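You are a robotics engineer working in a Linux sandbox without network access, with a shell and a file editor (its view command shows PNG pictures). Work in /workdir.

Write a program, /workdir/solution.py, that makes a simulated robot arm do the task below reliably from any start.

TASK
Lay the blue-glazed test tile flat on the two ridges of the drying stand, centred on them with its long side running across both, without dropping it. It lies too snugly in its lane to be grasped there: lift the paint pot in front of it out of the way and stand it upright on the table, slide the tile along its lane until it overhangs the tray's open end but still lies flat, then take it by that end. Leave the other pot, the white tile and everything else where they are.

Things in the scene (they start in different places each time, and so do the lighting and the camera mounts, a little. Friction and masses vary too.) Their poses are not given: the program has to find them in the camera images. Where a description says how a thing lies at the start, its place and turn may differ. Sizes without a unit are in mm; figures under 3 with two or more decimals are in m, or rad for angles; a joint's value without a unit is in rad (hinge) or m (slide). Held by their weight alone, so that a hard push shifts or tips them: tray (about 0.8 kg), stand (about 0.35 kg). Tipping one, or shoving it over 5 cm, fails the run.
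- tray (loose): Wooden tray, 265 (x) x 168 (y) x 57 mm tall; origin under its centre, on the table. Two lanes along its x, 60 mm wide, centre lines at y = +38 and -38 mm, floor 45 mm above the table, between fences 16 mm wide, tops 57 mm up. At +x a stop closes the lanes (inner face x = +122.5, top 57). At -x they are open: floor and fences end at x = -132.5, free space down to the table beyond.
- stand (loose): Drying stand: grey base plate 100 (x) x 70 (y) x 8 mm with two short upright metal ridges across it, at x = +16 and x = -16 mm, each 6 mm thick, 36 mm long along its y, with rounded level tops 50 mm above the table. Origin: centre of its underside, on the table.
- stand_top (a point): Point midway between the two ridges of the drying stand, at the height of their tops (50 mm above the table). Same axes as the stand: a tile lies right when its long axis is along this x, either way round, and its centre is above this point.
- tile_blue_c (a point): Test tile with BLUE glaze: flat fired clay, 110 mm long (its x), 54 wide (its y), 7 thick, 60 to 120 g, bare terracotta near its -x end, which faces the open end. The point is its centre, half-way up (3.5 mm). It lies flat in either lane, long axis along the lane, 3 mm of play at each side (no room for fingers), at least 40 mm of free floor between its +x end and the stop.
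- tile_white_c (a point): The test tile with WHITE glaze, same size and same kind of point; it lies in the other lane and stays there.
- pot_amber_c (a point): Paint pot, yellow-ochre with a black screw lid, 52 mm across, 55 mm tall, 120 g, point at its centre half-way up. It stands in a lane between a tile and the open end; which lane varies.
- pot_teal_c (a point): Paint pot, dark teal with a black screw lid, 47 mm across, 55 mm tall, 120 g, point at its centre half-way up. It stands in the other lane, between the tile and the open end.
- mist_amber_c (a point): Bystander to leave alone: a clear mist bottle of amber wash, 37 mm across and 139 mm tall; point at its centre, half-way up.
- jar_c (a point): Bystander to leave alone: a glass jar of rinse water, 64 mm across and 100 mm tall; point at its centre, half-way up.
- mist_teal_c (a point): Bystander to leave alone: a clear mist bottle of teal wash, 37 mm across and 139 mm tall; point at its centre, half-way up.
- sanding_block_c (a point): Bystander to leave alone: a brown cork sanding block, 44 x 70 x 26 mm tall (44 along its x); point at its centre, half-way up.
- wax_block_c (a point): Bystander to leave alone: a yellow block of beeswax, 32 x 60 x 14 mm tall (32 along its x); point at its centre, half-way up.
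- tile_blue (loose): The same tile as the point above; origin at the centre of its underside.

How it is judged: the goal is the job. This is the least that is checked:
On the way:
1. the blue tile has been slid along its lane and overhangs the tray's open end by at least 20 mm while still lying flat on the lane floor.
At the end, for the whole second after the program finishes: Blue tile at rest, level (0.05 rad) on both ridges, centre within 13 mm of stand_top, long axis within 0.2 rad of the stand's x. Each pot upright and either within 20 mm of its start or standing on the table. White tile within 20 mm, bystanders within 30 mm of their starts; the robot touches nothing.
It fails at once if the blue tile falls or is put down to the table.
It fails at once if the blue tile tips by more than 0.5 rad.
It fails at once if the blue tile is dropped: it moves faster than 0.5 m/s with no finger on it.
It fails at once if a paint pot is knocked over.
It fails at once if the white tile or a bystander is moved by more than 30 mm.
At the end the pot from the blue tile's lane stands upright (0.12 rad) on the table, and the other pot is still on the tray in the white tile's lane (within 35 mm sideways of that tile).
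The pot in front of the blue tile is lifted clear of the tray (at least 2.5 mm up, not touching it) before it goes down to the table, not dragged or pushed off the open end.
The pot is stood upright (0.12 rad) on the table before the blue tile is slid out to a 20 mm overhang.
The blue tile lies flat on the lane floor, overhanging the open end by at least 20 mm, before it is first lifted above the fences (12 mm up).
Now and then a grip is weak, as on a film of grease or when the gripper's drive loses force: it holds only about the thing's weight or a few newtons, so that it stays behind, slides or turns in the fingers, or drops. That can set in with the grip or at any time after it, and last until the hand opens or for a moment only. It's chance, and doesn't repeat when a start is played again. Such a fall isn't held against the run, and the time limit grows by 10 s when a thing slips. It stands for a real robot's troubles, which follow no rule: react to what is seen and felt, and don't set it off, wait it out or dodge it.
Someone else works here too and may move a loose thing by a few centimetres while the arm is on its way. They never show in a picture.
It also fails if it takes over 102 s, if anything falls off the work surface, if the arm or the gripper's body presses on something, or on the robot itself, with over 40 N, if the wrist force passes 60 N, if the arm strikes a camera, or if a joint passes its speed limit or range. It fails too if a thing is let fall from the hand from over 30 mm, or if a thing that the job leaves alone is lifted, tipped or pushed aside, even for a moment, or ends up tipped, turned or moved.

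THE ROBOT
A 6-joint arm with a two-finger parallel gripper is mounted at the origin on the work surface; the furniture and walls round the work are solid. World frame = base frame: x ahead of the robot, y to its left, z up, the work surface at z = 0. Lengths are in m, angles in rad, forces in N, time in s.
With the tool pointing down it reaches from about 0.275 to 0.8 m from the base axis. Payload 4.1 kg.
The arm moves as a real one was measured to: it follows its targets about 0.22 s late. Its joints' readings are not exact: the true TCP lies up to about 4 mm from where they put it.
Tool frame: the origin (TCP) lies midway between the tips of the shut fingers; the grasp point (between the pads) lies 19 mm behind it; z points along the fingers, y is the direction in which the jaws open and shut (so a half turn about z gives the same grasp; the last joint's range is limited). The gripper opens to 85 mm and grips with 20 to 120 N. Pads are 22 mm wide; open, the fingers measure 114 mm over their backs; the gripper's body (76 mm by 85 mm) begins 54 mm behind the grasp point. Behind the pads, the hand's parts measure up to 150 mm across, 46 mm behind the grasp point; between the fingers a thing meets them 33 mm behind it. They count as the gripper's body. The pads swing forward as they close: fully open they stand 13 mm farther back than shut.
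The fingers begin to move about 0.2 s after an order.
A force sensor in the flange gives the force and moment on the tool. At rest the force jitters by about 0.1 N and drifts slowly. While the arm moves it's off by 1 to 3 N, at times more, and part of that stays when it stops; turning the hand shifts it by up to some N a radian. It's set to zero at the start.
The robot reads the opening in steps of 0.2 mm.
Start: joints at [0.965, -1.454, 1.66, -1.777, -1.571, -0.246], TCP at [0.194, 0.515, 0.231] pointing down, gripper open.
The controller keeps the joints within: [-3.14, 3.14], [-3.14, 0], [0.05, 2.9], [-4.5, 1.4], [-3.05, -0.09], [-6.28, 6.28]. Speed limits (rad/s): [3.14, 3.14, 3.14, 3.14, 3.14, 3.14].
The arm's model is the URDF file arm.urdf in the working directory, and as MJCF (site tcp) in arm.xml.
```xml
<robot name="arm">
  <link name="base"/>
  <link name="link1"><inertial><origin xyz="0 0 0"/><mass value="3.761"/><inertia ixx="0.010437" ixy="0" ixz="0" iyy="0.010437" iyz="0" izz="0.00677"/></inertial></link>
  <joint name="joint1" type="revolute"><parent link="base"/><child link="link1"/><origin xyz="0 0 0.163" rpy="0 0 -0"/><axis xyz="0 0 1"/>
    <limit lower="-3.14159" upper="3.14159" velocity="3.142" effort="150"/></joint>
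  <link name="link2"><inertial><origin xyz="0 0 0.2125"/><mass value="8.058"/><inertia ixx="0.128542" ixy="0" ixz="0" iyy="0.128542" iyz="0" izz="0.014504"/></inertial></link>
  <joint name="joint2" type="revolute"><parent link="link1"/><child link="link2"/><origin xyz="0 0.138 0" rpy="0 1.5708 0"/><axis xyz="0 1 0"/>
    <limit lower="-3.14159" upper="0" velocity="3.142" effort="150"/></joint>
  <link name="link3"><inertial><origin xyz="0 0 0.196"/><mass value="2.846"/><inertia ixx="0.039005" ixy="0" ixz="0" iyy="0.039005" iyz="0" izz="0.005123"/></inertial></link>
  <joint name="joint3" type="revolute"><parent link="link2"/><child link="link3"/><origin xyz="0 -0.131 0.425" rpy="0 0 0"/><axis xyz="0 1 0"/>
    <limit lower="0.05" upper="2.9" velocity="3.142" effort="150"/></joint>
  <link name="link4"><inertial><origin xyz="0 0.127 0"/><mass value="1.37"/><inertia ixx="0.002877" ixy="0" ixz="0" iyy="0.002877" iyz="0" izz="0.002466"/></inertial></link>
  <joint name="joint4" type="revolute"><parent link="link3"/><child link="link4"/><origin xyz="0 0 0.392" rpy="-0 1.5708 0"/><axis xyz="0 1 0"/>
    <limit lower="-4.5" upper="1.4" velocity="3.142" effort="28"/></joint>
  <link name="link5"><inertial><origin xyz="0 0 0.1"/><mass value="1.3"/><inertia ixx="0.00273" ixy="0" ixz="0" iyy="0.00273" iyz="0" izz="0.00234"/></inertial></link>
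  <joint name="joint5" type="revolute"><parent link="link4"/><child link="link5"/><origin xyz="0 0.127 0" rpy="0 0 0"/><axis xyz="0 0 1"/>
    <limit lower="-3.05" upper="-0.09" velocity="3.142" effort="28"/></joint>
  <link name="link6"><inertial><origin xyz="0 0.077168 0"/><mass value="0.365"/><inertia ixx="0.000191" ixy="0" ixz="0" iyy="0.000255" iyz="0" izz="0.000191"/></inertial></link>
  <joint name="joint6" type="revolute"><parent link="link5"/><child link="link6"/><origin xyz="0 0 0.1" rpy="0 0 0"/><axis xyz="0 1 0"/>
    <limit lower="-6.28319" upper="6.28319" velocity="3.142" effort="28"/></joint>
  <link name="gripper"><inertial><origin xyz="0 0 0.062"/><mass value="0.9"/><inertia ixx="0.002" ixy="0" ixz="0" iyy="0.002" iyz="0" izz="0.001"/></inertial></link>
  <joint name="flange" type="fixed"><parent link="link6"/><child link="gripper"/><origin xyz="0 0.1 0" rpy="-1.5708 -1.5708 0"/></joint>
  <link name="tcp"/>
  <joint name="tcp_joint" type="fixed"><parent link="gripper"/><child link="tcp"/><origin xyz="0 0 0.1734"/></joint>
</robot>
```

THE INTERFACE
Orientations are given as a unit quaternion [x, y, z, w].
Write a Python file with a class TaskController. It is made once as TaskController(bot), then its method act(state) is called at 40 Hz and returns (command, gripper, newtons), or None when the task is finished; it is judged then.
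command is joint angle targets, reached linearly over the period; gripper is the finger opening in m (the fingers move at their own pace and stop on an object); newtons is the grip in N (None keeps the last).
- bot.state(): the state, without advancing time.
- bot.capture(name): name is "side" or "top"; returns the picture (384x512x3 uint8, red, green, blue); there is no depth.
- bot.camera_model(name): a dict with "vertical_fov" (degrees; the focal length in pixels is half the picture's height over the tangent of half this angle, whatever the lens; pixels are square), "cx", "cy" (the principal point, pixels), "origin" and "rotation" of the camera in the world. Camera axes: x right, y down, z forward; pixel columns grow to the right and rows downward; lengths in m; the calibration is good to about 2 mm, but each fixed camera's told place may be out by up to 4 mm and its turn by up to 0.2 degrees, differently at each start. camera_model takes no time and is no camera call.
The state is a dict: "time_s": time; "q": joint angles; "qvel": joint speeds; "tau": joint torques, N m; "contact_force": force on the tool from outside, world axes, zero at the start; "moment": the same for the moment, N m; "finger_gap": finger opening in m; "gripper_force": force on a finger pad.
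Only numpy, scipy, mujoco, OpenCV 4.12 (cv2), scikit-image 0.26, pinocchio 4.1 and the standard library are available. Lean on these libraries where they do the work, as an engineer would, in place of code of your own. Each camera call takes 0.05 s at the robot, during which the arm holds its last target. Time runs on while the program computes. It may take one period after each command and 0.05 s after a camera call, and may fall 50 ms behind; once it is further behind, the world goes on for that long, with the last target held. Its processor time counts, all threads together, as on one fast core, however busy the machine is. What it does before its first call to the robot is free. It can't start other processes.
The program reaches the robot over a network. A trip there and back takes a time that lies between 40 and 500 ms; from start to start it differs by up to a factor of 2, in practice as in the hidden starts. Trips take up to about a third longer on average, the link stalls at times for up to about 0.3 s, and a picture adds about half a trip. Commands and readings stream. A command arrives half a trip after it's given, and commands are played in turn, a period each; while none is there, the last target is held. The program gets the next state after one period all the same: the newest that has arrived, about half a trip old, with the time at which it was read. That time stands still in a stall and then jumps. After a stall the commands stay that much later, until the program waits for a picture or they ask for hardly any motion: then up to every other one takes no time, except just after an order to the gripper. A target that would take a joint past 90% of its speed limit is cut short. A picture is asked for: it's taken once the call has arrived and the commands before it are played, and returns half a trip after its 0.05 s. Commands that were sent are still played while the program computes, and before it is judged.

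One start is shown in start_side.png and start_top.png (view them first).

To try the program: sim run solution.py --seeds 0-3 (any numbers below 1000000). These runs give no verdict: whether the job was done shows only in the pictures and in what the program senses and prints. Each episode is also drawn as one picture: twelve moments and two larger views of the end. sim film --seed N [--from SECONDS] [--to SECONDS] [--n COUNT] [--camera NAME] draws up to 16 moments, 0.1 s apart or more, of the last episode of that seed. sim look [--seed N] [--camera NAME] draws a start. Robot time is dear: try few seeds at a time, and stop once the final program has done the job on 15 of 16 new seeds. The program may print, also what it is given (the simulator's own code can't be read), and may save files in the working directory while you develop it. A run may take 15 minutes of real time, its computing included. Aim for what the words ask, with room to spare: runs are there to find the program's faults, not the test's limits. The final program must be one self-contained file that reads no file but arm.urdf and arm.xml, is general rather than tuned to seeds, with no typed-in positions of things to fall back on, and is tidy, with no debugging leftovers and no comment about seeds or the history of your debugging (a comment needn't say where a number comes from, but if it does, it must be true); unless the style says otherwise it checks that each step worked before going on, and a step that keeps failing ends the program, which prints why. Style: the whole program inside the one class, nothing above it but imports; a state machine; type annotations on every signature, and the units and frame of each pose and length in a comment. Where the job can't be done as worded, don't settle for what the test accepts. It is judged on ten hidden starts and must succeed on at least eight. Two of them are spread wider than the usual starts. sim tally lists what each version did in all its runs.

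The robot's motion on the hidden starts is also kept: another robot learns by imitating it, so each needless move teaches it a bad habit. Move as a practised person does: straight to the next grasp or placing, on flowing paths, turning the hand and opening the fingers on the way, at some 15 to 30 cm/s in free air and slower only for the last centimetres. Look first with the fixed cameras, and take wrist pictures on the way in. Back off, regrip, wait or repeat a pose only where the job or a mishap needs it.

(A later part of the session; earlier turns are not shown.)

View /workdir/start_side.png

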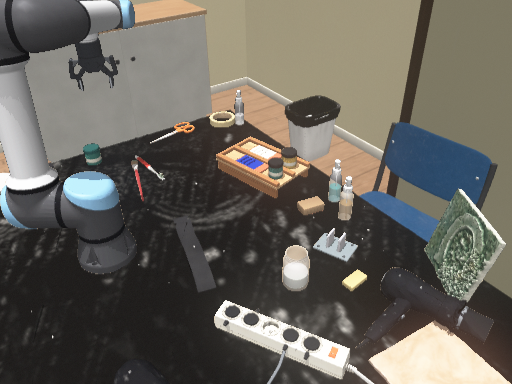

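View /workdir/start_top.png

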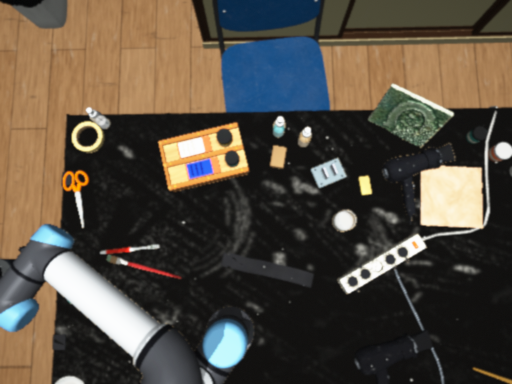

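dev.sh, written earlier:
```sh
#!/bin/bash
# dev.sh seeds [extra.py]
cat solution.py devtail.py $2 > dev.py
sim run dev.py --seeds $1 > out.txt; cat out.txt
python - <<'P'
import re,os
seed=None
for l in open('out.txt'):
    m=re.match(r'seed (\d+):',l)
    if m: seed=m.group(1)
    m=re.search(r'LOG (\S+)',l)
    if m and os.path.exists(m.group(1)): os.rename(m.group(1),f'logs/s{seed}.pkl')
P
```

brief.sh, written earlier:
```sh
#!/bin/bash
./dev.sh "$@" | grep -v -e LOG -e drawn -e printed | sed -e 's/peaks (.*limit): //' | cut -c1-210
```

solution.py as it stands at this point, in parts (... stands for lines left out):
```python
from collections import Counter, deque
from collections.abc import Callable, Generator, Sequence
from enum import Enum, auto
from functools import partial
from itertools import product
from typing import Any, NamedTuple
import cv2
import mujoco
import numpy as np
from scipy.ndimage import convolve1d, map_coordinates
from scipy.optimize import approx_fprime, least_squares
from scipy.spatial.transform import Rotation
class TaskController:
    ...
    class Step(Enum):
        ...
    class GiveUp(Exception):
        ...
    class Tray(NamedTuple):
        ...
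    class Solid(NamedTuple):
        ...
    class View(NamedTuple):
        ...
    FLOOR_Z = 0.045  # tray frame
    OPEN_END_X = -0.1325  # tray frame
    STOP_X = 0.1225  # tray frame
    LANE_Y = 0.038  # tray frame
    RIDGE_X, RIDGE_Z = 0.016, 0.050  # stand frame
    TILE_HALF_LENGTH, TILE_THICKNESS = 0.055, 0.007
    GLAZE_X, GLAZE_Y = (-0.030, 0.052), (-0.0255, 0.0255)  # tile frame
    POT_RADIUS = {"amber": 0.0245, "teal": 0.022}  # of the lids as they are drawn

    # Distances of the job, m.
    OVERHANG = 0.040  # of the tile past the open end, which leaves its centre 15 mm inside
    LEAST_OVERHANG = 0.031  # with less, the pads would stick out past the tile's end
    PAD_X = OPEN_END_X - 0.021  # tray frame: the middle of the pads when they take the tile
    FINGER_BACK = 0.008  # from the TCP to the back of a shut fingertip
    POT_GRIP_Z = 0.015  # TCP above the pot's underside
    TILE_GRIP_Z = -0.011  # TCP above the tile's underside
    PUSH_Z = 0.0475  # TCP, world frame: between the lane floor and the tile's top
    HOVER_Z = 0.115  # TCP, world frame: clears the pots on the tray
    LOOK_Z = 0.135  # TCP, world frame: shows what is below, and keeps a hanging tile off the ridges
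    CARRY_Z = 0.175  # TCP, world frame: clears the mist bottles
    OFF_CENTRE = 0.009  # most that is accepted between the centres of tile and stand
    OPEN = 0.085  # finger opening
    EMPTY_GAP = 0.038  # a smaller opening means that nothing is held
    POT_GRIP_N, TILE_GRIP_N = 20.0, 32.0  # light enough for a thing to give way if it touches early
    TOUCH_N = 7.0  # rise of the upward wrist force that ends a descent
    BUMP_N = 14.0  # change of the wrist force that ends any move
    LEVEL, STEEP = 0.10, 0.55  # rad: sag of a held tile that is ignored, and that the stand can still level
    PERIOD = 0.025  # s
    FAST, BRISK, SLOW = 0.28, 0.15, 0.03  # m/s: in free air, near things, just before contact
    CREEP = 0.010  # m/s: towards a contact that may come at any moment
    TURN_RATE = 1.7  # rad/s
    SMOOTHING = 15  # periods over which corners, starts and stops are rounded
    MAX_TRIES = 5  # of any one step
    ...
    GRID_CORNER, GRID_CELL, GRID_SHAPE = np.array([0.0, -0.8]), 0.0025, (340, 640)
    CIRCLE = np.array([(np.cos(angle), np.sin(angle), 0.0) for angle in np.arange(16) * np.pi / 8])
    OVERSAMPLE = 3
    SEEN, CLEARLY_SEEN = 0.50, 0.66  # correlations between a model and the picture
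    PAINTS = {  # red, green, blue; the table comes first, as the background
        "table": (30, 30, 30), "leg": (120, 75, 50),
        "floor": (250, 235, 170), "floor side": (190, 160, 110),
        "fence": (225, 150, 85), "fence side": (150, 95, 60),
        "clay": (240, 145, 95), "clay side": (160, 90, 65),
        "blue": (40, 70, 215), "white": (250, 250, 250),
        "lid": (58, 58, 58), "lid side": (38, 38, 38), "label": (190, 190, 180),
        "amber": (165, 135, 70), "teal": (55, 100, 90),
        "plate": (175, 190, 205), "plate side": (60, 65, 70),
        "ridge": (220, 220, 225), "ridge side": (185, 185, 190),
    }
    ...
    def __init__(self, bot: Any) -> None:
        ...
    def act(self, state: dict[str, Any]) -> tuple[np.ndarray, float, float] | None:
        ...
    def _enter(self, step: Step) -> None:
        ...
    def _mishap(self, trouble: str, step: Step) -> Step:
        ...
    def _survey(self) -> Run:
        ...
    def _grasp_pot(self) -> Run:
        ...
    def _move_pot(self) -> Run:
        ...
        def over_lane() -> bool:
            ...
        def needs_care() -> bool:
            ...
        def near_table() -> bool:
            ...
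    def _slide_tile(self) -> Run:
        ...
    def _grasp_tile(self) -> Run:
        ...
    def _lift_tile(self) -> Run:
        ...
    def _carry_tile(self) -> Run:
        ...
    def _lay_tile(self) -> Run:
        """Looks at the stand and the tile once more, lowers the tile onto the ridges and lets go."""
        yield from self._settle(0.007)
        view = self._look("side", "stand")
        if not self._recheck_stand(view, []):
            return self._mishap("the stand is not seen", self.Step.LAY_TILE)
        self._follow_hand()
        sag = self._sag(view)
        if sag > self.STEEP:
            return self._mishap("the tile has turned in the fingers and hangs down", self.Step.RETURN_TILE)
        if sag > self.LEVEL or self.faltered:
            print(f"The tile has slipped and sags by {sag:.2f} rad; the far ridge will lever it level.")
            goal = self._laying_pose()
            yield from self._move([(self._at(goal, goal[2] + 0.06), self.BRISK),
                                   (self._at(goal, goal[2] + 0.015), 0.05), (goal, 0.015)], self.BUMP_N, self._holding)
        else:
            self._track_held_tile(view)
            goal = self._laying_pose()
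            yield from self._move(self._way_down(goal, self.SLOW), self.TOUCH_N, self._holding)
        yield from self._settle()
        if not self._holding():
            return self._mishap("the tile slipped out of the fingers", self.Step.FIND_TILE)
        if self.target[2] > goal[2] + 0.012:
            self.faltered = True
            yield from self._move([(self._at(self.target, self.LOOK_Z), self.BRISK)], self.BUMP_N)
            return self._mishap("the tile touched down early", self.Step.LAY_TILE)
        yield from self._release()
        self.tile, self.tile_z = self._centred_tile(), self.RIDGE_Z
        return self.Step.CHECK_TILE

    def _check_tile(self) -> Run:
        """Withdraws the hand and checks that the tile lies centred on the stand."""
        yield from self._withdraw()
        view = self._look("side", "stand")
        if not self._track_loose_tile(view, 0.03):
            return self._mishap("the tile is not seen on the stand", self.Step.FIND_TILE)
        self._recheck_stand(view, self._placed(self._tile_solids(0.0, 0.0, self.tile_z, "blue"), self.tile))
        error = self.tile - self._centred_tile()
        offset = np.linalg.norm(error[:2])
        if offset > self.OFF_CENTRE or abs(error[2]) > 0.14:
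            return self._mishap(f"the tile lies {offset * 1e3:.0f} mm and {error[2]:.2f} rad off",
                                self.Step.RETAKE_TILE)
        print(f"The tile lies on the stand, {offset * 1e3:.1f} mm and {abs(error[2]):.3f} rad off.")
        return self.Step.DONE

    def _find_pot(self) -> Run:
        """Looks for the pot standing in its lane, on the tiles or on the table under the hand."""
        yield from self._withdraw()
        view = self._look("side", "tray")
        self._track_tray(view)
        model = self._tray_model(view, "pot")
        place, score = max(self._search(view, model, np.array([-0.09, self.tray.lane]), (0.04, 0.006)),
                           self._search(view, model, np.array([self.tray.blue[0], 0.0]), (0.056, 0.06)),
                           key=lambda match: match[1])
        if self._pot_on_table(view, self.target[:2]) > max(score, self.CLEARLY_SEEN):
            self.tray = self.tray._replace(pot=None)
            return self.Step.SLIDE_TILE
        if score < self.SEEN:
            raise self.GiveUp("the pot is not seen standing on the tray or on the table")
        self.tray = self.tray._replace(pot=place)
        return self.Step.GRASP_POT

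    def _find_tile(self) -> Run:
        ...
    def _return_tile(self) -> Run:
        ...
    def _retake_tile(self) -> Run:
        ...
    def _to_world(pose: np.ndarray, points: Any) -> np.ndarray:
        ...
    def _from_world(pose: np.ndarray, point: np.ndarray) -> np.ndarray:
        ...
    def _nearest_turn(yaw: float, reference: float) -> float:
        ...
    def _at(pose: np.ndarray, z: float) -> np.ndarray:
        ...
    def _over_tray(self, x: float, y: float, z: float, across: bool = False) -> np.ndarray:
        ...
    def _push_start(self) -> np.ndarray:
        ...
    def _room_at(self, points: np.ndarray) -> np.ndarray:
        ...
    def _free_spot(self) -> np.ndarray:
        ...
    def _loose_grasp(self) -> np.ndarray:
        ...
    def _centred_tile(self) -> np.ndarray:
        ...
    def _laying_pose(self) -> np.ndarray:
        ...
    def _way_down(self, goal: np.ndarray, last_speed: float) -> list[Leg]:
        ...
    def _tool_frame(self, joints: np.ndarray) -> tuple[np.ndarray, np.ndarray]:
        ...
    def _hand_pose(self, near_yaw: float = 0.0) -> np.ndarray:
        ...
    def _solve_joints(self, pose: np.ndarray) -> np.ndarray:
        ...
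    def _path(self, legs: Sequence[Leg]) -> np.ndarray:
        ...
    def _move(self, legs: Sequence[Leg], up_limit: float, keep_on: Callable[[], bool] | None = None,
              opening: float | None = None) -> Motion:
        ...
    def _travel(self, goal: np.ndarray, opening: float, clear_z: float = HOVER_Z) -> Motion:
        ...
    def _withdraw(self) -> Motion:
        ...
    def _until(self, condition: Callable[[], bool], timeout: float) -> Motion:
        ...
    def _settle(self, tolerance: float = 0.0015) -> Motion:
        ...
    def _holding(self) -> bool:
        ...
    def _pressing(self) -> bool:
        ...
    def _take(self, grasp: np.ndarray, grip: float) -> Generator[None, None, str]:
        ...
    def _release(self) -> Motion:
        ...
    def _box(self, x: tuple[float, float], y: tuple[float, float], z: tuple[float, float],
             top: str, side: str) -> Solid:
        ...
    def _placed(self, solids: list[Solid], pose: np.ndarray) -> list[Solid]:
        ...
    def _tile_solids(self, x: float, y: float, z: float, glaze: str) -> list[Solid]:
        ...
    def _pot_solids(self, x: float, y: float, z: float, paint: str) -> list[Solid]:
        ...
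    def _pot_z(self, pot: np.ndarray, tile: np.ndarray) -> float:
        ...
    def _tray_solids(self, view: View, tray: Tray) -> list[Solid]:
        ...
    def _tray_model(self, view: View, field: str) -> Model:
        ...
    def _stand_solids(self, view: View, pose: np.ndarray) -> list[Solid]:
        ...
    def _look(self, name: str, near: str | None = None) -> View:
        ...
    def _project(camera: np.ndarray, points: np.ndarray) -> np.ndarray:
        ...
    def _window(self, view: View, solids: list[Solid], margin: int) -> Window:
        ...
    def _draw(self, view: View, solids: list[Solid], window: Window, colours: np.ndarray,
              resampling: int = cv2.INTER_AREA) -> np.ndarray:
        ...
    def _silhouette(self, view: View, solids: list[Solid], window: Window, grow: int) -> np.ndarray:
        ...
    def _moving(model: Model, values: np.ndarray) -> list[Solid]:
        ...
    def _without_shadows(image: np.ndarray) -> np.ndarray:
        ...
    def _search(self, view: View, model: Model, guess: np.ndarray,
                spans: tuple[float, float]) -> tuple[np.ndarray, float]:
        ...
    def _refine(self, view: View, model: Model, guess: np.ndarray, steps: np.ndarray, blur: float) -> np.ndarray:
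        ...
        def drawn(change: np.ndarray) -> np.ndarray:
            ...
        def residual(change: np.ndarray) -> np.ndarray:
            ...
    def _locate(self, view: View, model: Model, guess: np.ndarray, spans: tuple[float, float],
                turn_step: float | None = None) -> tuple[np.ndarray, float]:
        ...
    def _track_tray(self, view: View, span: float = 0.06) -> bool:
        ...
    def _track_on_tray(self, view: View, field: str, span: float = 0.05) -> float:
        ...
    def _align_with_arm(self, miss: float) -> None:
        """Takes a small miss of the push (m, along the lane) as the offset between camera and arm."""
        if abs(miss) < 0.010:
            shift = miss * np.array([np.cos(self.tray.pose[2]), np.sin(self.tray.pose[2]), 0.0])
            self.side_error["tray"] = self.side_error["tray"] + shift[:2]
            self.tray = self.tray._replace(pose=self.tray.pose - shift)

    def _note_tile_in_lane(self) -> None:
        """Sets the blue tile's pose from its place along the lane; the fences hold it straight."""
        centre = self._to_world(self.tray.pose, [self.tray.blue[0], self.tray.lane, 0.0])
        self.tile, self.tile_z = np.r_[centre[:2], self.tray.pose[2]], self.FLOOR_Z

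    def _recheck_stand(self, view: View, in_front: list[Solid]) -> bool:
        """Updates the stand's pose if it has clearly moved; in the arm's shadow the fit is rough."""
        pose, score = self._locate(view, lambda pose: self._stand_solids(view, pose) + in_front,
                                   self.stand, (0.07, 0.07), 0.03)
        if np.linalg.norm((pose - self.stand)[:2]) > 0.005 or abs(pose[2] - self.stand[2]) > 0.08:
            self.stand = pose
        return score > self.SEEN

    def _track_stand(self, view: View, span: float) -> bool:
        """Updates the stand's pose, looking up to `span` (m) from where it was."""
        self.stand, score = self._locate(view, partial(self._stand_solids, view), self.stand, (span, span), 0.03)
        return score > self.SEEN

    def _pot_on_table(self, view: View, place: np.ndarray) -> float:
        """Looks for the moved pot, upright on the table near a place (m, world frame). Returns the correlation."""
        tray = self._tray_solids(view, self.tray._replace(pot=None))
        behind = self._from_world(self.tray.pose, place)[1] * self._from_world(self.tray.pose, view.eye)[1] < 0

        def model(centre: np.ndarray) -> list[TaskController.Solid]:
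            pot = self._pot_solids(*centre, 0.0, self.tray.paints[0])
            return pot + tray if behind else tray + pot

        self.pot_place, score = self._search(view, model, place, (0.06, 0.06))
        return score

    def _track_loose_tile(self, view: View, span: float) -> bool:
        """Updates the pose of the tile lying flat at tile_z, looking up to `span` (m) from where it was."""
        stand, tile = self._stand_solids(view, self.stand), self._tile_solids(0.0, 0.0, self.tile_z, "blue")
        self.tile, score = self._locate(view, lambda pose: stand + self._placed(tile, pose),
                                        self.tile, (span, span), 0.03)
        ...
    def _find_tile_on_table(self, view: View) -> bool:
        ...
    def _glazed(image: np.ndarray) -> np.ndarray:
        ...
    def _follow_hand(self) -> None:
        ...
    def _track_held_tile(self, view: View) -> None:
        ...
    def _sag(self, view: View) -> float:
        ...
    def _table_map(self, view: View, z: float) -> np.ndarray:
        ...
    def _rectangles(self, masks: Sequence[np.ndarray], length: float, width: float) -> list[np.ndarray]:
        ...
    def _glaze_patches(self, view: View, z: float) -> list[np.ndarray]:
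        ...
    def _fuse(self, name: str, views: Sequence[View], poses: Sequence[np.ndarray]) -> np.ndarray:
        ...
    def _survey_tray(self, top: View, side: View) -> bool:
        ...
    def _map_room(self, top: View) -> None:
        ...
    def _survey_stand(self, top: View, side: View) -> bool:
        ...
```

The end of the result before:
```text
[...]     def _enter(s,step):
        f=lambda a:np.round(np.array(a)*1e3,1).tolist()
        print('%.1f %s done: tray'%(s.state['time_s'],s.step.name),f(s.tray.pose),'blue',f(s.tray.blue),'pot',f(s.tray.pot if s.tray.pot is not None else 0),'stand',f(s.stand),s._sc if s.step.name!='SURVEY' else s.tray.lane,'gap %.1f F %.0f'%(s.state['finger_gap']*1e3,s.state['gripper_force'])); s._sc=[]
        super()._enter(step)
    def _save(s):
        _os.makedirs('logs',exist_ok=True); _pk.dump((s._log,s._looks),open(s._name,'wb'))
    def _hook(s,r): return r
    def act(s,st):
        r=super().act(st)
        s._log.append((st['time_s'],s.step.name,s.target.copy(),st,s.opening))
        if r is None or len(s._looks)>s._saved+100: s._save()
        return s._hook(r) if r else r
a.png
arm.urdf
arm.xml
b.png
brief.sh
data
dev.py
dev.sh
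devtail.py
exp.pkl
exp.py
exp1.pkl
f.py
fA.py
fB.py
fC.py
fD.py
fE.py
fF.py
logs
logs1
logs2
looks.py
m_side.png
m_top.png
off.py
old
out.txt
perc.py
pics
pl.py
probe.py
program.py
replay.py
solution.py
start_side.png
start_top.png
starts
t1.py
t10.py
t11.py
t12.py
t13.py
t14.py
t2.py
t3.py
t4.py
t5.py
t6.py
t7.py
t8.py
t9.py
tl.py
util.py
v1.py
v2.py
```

```bash
cd /workdir && sed -n 245,297p solution.py; sed -n '945,$p' solution.py; cat dev.sh; ls logs | tail -40; cat fC.py
```

```text
        return self.Step.SLIDE_TILE

    def _slide_tile(self) -> Run:
        """Puts the shut fingertips down behind the tile and pushes it out over the open end."""
        yield from self._travel(self._at(self._push_start(), 0.09), 0.0)
        view = self._look("side", "tray")
        if not (self._track_tray(view) and self._track_on_tray(view, "blue") > self.SEEN):
            return self._mishap("the blue tile is not seen in its lane", self.Step.FIND_TILE)
        if self.tries[self.step] == 1 and self._pot_on_table(view, self.pot_place) < self.SEEN:
            raise self.GiveUp("the pot is not seen standing where it was put down")
        centre_x = self.OPEN_END_X - self.OVERHANG + self.TILE_HALF_LENGTH  # m, tray frame
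        end = self._over_tray(centre_x + self.TILE_HALF_LENGTH + self.FINGER_BACK, self.tray.lane, self.push_z)
        if not (yield from self._move([*self._way_down(self._push_start(), self.SLOW), (end, 0.11)], self.TOUCH_N)):
            if self.target[2] < self.push_z + 0.003:
                self.push_z += 0.002
            return self._mishap("the fingertips met something", self.Step.SLIDE_TILE)
        self.tray = self.tray._replace(blue=np.array([centre_x, self.tray.lane]))
        return self.Step.GRASP_TILE

    def _grasp_tile(self) -> Run:
        """Checks the overhang, then takes the overhanging end by its long edges."""
        lane = self.tray.lane
        yield from self._travel(self._over_tray(self.PAD_X, lane, self.HOVER_Z, across=True), self.OPEN)
        view, pushed_to = self._look("side", "tray"), self.tray.blue[0]  # m, tray frame
        if not (self._track_tray(view) and self._track_on_tray(view, "blue", 0.15) > self.SEEN):
            return self._mishap("the blue tile is not seen in its lane", self.Step.FIND_TILE)
        self._align_with_arm(self.tray.blue[0] - pushed_to)
        overhang = self.OPEN_END_X - self.tray.blue[0] + self.TILE_HALF_LENGTH
        if overhang < self.LEAST_OVERHANG:
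            if overhang < 0.0:
                self.push_z -= 0.002
            return self._mishap(f"the tile overhangs by {overhang * 1e3:.0f} mm only", self.Step.SLIDE_TILE)
        self._note_tile_in_lane()
        self.grasp = self._over_tray(self.PAD_X, lane, self.FLOOR_Z + self.TILE_GRIP_Z, across=True)
        trouble = yield from self._take(self.grasp, self.TILE_GRIP_N)
        return self._mishap(trouble, self.Step.GRASP_TILE) if trouble else self.Step.LIFT_TILE

    def _lift_tile(self) -> Run:
        """Raises the tile a little, and puts it back for a new grip unless it comes up level."""
        start = self.grasp
        yield from self._move([(self._at(start, start[2] + 0.027), 0.09)], self.BUMP_N)
        yield from self._settle(0.008)
        view = self._look("side", "tray")
        self._follow_hand()
        sag = self._sag(view)
        if not self._holding():
            return self._mishap("the tile stayed behind", self.Step.FIND_TILE)
        if sag > self.LEVEL or self.faltered or not self._pressing():
            yield from self._move([(start, self.CREEP)], self.TOUCH_N + 2.0, self._holding)
            yield from self._settle()
            return self._mishap(f"the grip gave way (sag {sag:.2f} rad), so the tile was put back", self.Step.FIND_TILE)
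        return self.Step.CARRY_TILE

    def _table_map(self, view: View, z: float) -> np.ndarray:
        """The picture laid out on the table grid, true for things at the height z (m)."""
        cell_to_world = np.array([[0, self.GRID_CELL, self.GRID_CORNER[0]],
                                  [self.GRID_CELL, 0, self.GRID_CORNER[1]], [0, 0, z], [0, 0, 1]])
        return cv2.warpPerspective(view.image, view.camera @ cell_to_world, self.GRID_SHAPE[::-1],
                                   flags=cv2.INTER_LINEAR | cv2.WARP_INVERSE_MAP,
                                   borderValue=(255, 255, 255)).astype(np.int16)

    def _rectangles(self, masks: Sequence[np.ndarray], length: float, width: float) -> list[np.ndarray]:
        """Planar poses of the blobs in table-grid masks that are about this size (m), best first."""
        found = []
        for mask in masks:
            mask = cv2.morphologyEx(mask.astype(np.uint8), cv2.MORPH_OPEN, np.ones((3, 3)))
            for contour in cv2.findContours(mask, cv2.RETR_EXTERNAL, cv2.CHAIN_APPROX_SIMPLE)[0]:
                points = (contour[:, 0, ::-1] * self.GRID_CELL + self.GRID_CORNER).astype(np.float32)
                centre, sides, degrees = cv2.minAreaRect(points)
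                misfit = (abs(max(sides) / length - 1) + abs(min(sides) / width - 1)
                          + abs(cv2.contourArea(points) / (length * width) - 1))
                if misfit < 1.0:
                    found.append((misfit, np.r_[centre, np.radians(degrees + 90 * (sides[0] < sides[1]))]))
        return [pose for _, pose in sorted(found, key=lambda entry: entry[0])]

    def _glaze_patches(self, view: View, z: float) -> list[np.ndarray]:
        """Planar poses of what may be the glaze of the blue tile lying at the height z (m)."""
        return self._rectangles([self._glazed(self._table_map(view, z + self.TILE_THICKNESS))], 0.083, 0.050)

    def _fuse(self, name: str, views: Sequence[View], poses: Sequence[np.ndarray]) -> np.ndarray:
        """Joins a thing's planar poses from the top and the side camera, and notes the latter's error.

        Each camera is trusted across its line of sight only, and less the farther away it is.
        """
        rays = [np.r_[pose[:2], self.FLOOR_Z] - view.eye for view, pose in zip(views, poses)]
        weights = [(np.eye(3) - np.outer(ray, ray) / (ray @ ray))[:2, :2] / (ray @ ray) for ray in rays]
        centre = np.linalg.solve(sum(weights), sum(weight @ pose[:2] for weight, pose in zip(weights, poses)))
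        self.side_error[name] = poses[1][:2] - centre
        return np.r_[centre, (poses[0][2] + poses[1][2]) / 2]

    def _survey_tray(self, top: View, side: View) -> bool:
        """Finds the tray from the blue glaze, then the tiles and pots on it."""
        tile_x, pot_x = 0.0, -0.09  # m, tray frame: the middles of the stretches that are searched
        matches = []
        for patch, flip, lane in product(self._glaze_patches(top, self.FLOOR_Z)[:2], (0.0, np.pi),
                                         (-self.LANE_Y, self.LANE_Y)):
            frame = patch + [0.0, 0.0, flip]
            origin = self._to_world(frame, [-tile_x - np.mean(self.GLAZE_X), -lane, 0.0])
            self.tray = self.Tray(np.r_[origin[:2], frame[2]], lane, *np.array(
                [[tile_x, lane], [tile_x, -lane], [pot_x, lane], [pot_x, -lane]]))
            pose, score = self._search(top, self._tray_model(top, "pose"), self.tray.pose, (0.035, 0.035))
            matches.append((self.tray._replace(pose=pose), score))
        if not matches:
            return False
        self.tray = max(matches, key=lambda match: match[1])[0]
        for span in (0.05, 0.004):  # m: the tray and the things on it, each fitted with the other in place
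            seen = self._track_tray(top, 0.004)
            scores = [self._track_on_tray(top, field, span) for field in ("blue", "white", "pot", "other_pot")]
        if not seen or min(scores) < self.SEEN:
            return False
        from_top = self.tray.pose
        self._map_room(top)

        if not self._track_tray(side, 0.025):
            return False
        redness = []
        for pot in (self.tray.pot, self.tray.other_pot):
            pixel = self._project(side.camera, self._to_world(self.tray.pose, [*pot, self.FLOOR_Z + 0.022]))
            redness.append(cv2.getRectSubPix(side.image, (7, 5), pixel.tolist()).mean(axis=(0, 1)) @ [1, 0, -1])
        self.tray = self.tray._replace(pose=self._fuse("tray", (top, side), (from_top, self.tray.pose)),
                                       paints=("amber", "teal") if redness[0] > redness[1] else ("teal", "amber"))
        return True

    def _map_room(self, top: View) -> None:
        """Maps the distance to whatever is brighter or more colourful than the table, bar the tray."""
        solids = self._tray_solids(top, self.tray)
        window = self._window(top, solids, 4)
        image = top.image.copy()
        image[window][self._silhouette(top, solids, window, 3) > 0] = self.PAINTS["table"]
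        red, green, blue = np.moveaxis(self._table_map(top._replace(image=image), 0.0), 2, 0)
        brightest, darkest = np.maximum.reduce([red, green, blue]), np.minimum.reduce([red, green, blue])
        clutter = ((brightest > 135) | (brightest - darkest > 40)).astype(np.uint8)
        clutter = cv2.morphologyEx(clutter, cv2.MORPH_OPEN, np.ones((3, 3)))
        self.room = cv2.distanceTransform(1 - clutter, cv2.DIST_L2, 5) * self.GRID_CELL

    def _survey_stand(self, top: View, side: View) -> bool:
        """Finds the stand as a grey rectangle from above that also looks like it from the side."""
        red, _, blue = np.moveaxis(self._table_map(top, 0.008), 2, 0)
        grey = (blue - red > -15) & (blue - red < 70)
        for self.stand in self._rectangles([grey & (blue > level) for level in (80, 105, 130, 160)], 0.098, 0.068)[:8]:
            if self._track_stand(top, 0.012):
                from_top = self.stand
                if self._track_stand(side, 0.025) and abs(self.stand[2] - from_top[2]) < 0.08:
                    self.stand = self._fuse("stand", (top, side), (from_top, self.stand))
                    return True
        return False
#!/bin/bash
# dev.sh seeds [extra.py]
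cat solution.py devtail.py $2 > dev.py
sim run dev.py --seeds $1 > out.txt; cat out.txt
python - <<'P'
import re,os
seed=None
for l in open('out.txt'):
    m=re.match(r'seed (\d+):',l)
    if m: seed=m.group(1)
    m=re.search(r'LOG (\S+)',l)
    if m and os.path.exists(m.group(1)): os.rename(m.group(1),f'logs/s{seed}.pkl')
P
s0.pkl
s1.pkl
s100.pkl
s101.pkl
s102.pkl
s103.pkl
s104.pkl
s105.pkl
s106.pkl
s107.pkl
s11.pkl
s12.pkl
s14.pkl
s2.pkl
s3.pkl
s4.pkl
s5.pkl
s6.pkl
s7.pkl
_B2=TaskController
class TaskController(_B2):
    def _pressing(s): return super()._pressing() or (s.step.name=='LIFT_TILE' and s.tries[s.step]==1)
    def _hook(s,r):
        q,g,n=r
        if s.step.name=='LIFT_TILE' and s.tries[s.step]==1 and g==0: g=.05398
        if s.step.name=='CARRY_TILE' and s.tries[s.step]==1:
            s._k=getattr(s,'_k',0)+1
            if 55<s._k<=55+LEN: g=GAP
        return q,g,n
```

```bash
cd /workdir && cp solution.py old/pre_final.py && python - <<'P'
s=open('solution.py').read()
def rep(a,b):
    global s
    assert s.count(a)==1,(s.count(a),a)
    s=s.replace(a,b)
rep("""    LEAST_OVERHANG = 0.031  # with less, the pads would stick out past the tile's end
    PAD_X = OPEN_END_X - 0.021  # tray frame: the middle of the pads when they take the tile
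""","""    LEAST_OVERHANG = 0.027  # with less, there is too little of the tile for the pads
    PAD_X = OPEN_END_X - 0.021  # tray frame: the middle of the pads when they take the tile
""")
rep("""        if self.tries[self.step] == 1 and self._pot_on_table(view, self.pot_place) < self.SEEN:
            raise self.GiveUp("the pot is not seen standing where it was put down")
""","""        if self.tries[self.step] == 1:
            place, score = self._pot_on_table(view, self.pot_place)
            if score < self.SEEN:
                raise self.GiveUp("the pot is not seen standing where it was put down")
            miss = self._from_world(np.r_[self.pot_place, self.tray.pose[2]], place)[0]  # m, along the lane
            if abs(miss) < 0.015:  # the rough sight of the pot is trusted only in part
                self._align_with_arm(0.7 * miss)
""")
rep("""        self._align_with_arm(self.tray.blue[0] - pushed_to)
""","""        miss = self.tray.blue[0] - pushed_to
        if abs(miss) < 0.022:  # a miss of more than 13 mm may be the push's own, so only some of it is taken
            self._align_with_arm(miss if abs(miss) < 0.013 else np.copysign(0.007, miss))
""")
rep("""        self.grasp = self._over_tray(self.PAD_X, lane, self.FLOOR_Z + self.TILE_GRIP_Z, across=True)
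""","""        pad_x = self.PAD_X + np.clip(0.033 - overhang, 0.0, 0.004)  # m, tray frame: nearer in on a short overhang
        self.grasp = self._over_tray(pad_x, lane, self.FLOOR_Z + self.TILE_GRIP_Z, across=True)
""")
rep("""        \"\"\"Takes a small miss of the push (m, along the lane) as the offset between camera and arm.\"\"\"
        if abs(miss) < 0.010:
            shift = miss * np.array([np.cos(self.tray.pose[2]), np.sin(self.tray.pose[2]), 0.0])
            self.side_error["tray"] = self.side_error["tray"] + shift[:2]
            self.tray = self.tray._replace(pose=self.tray.pose - shift)
""","""        \"\"\"Corrects the side camera by how far (m, along the lane) it sees a thing from where the arm put it.\"\"\"
        shift = miss * np.array([np.cos(self.tray.pose[2]), np.sin(self.tray.pose[2]), 0.0])
        self.side_error["tray"] = self.side_error["tray"] + shift[:2]
        self.tray = self.tray._replace(pose=self.tray.pose - shift)
""")
rep("""        if self._pot_on_table(view, self.target[:2]) > max(score, self.CLEARLY_SEEN):
""","""        self.pot_place, on_table = self._pot_on_table(view, self.target[:2])
        if on_table > max(score, self.CLEARLY_SEEN):
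""")
rep("""    def _pot_on_table(self, view: View, place: np.ndarray) -> float:
        \"\"\"Looks for the moved pot, upright on the table near a place (m, world frame). Returns the correlation.\"\"\"
""","""    def _pot_on_table(self, view: View, place: np.ndarray) -> tuple[np.ndarray, float]:
        \"\"\"Looks for the moved pot, upright on the table near a place (m, world frame).

        Returns the place where it matches best and the correlation there.
        \"\"\"
""")
rep("""        self.pot_place, score = self._search(view, model, place, (0.06, 0.06))
        return score
""","""        return self._search(view, model, place, (0.06, 0.06))
""")
rep("""        if not self._recheck_stand(view, []):""","""        if not self._recheck_stand(view):""")
rep("""        self._recheck_stand(view, self._placed(self._tile_solids(0.0, 0.0, self.tile_z, "blue"), self.tile))
""","")
rep("""    def _recheck_stand(self, view: View, in_front: list[Solid]) -> bool:
        \"\"\"Updates the stand's pose if it has clearly moved; in the arm's shadow the fit is rough.\"\"\"
        pose, score = self._locate(view, lambda pose: self._stand_solids(view, pose) + in_front,
                                   self.stand, (0.07, 0.07), 0.03)
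""","""    def _recheck_stand(self, view: View) -> bool:
        \"\"\"Updates the stand's pose if it has clearly moved; in the arm's shadow the fit is rough.\"\"\"
        pose, score = self._locate(view, partial(self._stand_solids, view), self.stand, (0.07, 0.07), 0.03)
""")
open('solution.py','w').write(s)
P
awk 'length>120' solution.py; python -m pyflakes solution.py 2>&1 | head; ./brief.sh 103
```

```text
seed 103: ran (28.87 s, 0.74 s of it while the program computed)
  {'wrist_N': 4.76, 'joint_speed': 0.47}
    0.4 SURVEY done: tray [479.8, 88.6, 1790.4] blue [12.0, -37.2] pot [-90.0, -37.7] stand [526.6, -336.4, 1711.9] -0.038 gap 85.4 F 0
    5.3 GRASP_POT done: tray [479.8, 88.6, 1790.5] blue [12.0, -37.2] pot [-89.4, -38.6] stand [526.6, -336.4, 1711.9] [0.89, 0.89] gap 49.2 F 20
    8.1 MOVE_POT done: tray [479.8, 88.6, 1790.5] blue [12.0, -37.2] pot 0.0 stand [526.6, -336.4, 1711.9] [] gap 53.9 F 0
    12.4 SLIDE_TILE done: tray [481.1, 82.9, 1791.3] blue [-117.5, -38.0] pot 0.0 stand [526.6, -336.4, 1711.9] [0.88, 0.89, 0.79] gap -0.0 F 0
    15.8 GRASP_TILE done: tray [482.1, 79.2, 1796.3] blue [-113.2, -36.8] pot 0.0 stand [526.6, -336.4, 1711.9] [0.88, 0.88] gap 53.0 F 39
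    16.8 s, LIFT_TILE: the tile stayed behind.
    16.8 LIFT_TILE done: tray [482.1, 79.2, 1796.3] blue [-113.2, -36.8] pot 0.0 stand [526.6, -336.4, 1711.9] ['sag 0.24'] gap 27.9 F 0
    18.4 FIND_TILE done: tray [482.0, 79.3, 1795.8] blue [-111.2, -34.8] pot 0.0 stand [526.6, -336.4, 1711.9] [0.9, 0.91] gap 85.0 F 0
    20.8 GRASP_TILE done: tray [482.2, 79.3, 1795.2] blue [-111.0, -34.5] pot 0.0 stand [526.6, -336.4, 1711.9] [0.9, 0.91] gap 53.0 F 37
    21.8 LIFT_TILE done: tray [482.2, 79.3, 1795.2] blue [-111.0, -34.5] pot 0.0 stand [526.6, -336.4, 1711.9] ['sag 0.00'] gap 53.0 F 37
    24.0 CARRY_TILE done: tray [482.2, 79.3, 1795.2] blue [-111.0, -34.5] pot 0.0 stand [526.6, -336.4, 1711.9] [] gap 53.0 F 37
    26.4 LAY_TILE done: tray [482.2, 79.3, 1795.2] blue [-111.0, -34.5] pot 0.0 stand [526.6, -336.4, 1711.9] [0.81, 'sag 0.00'] gap 57.7 F 0
    The tile lies on the stand, 4.1 mm and 0.029 rad off.
    27.5 CHECK_TILE done: tray [482.2, 79.3, 1795.2] blue [-111.0, -34.5] pot 0.0 stand [526.6, -336.4, 1711.9] [0.88] gap 85.0 F 0
1 run
```

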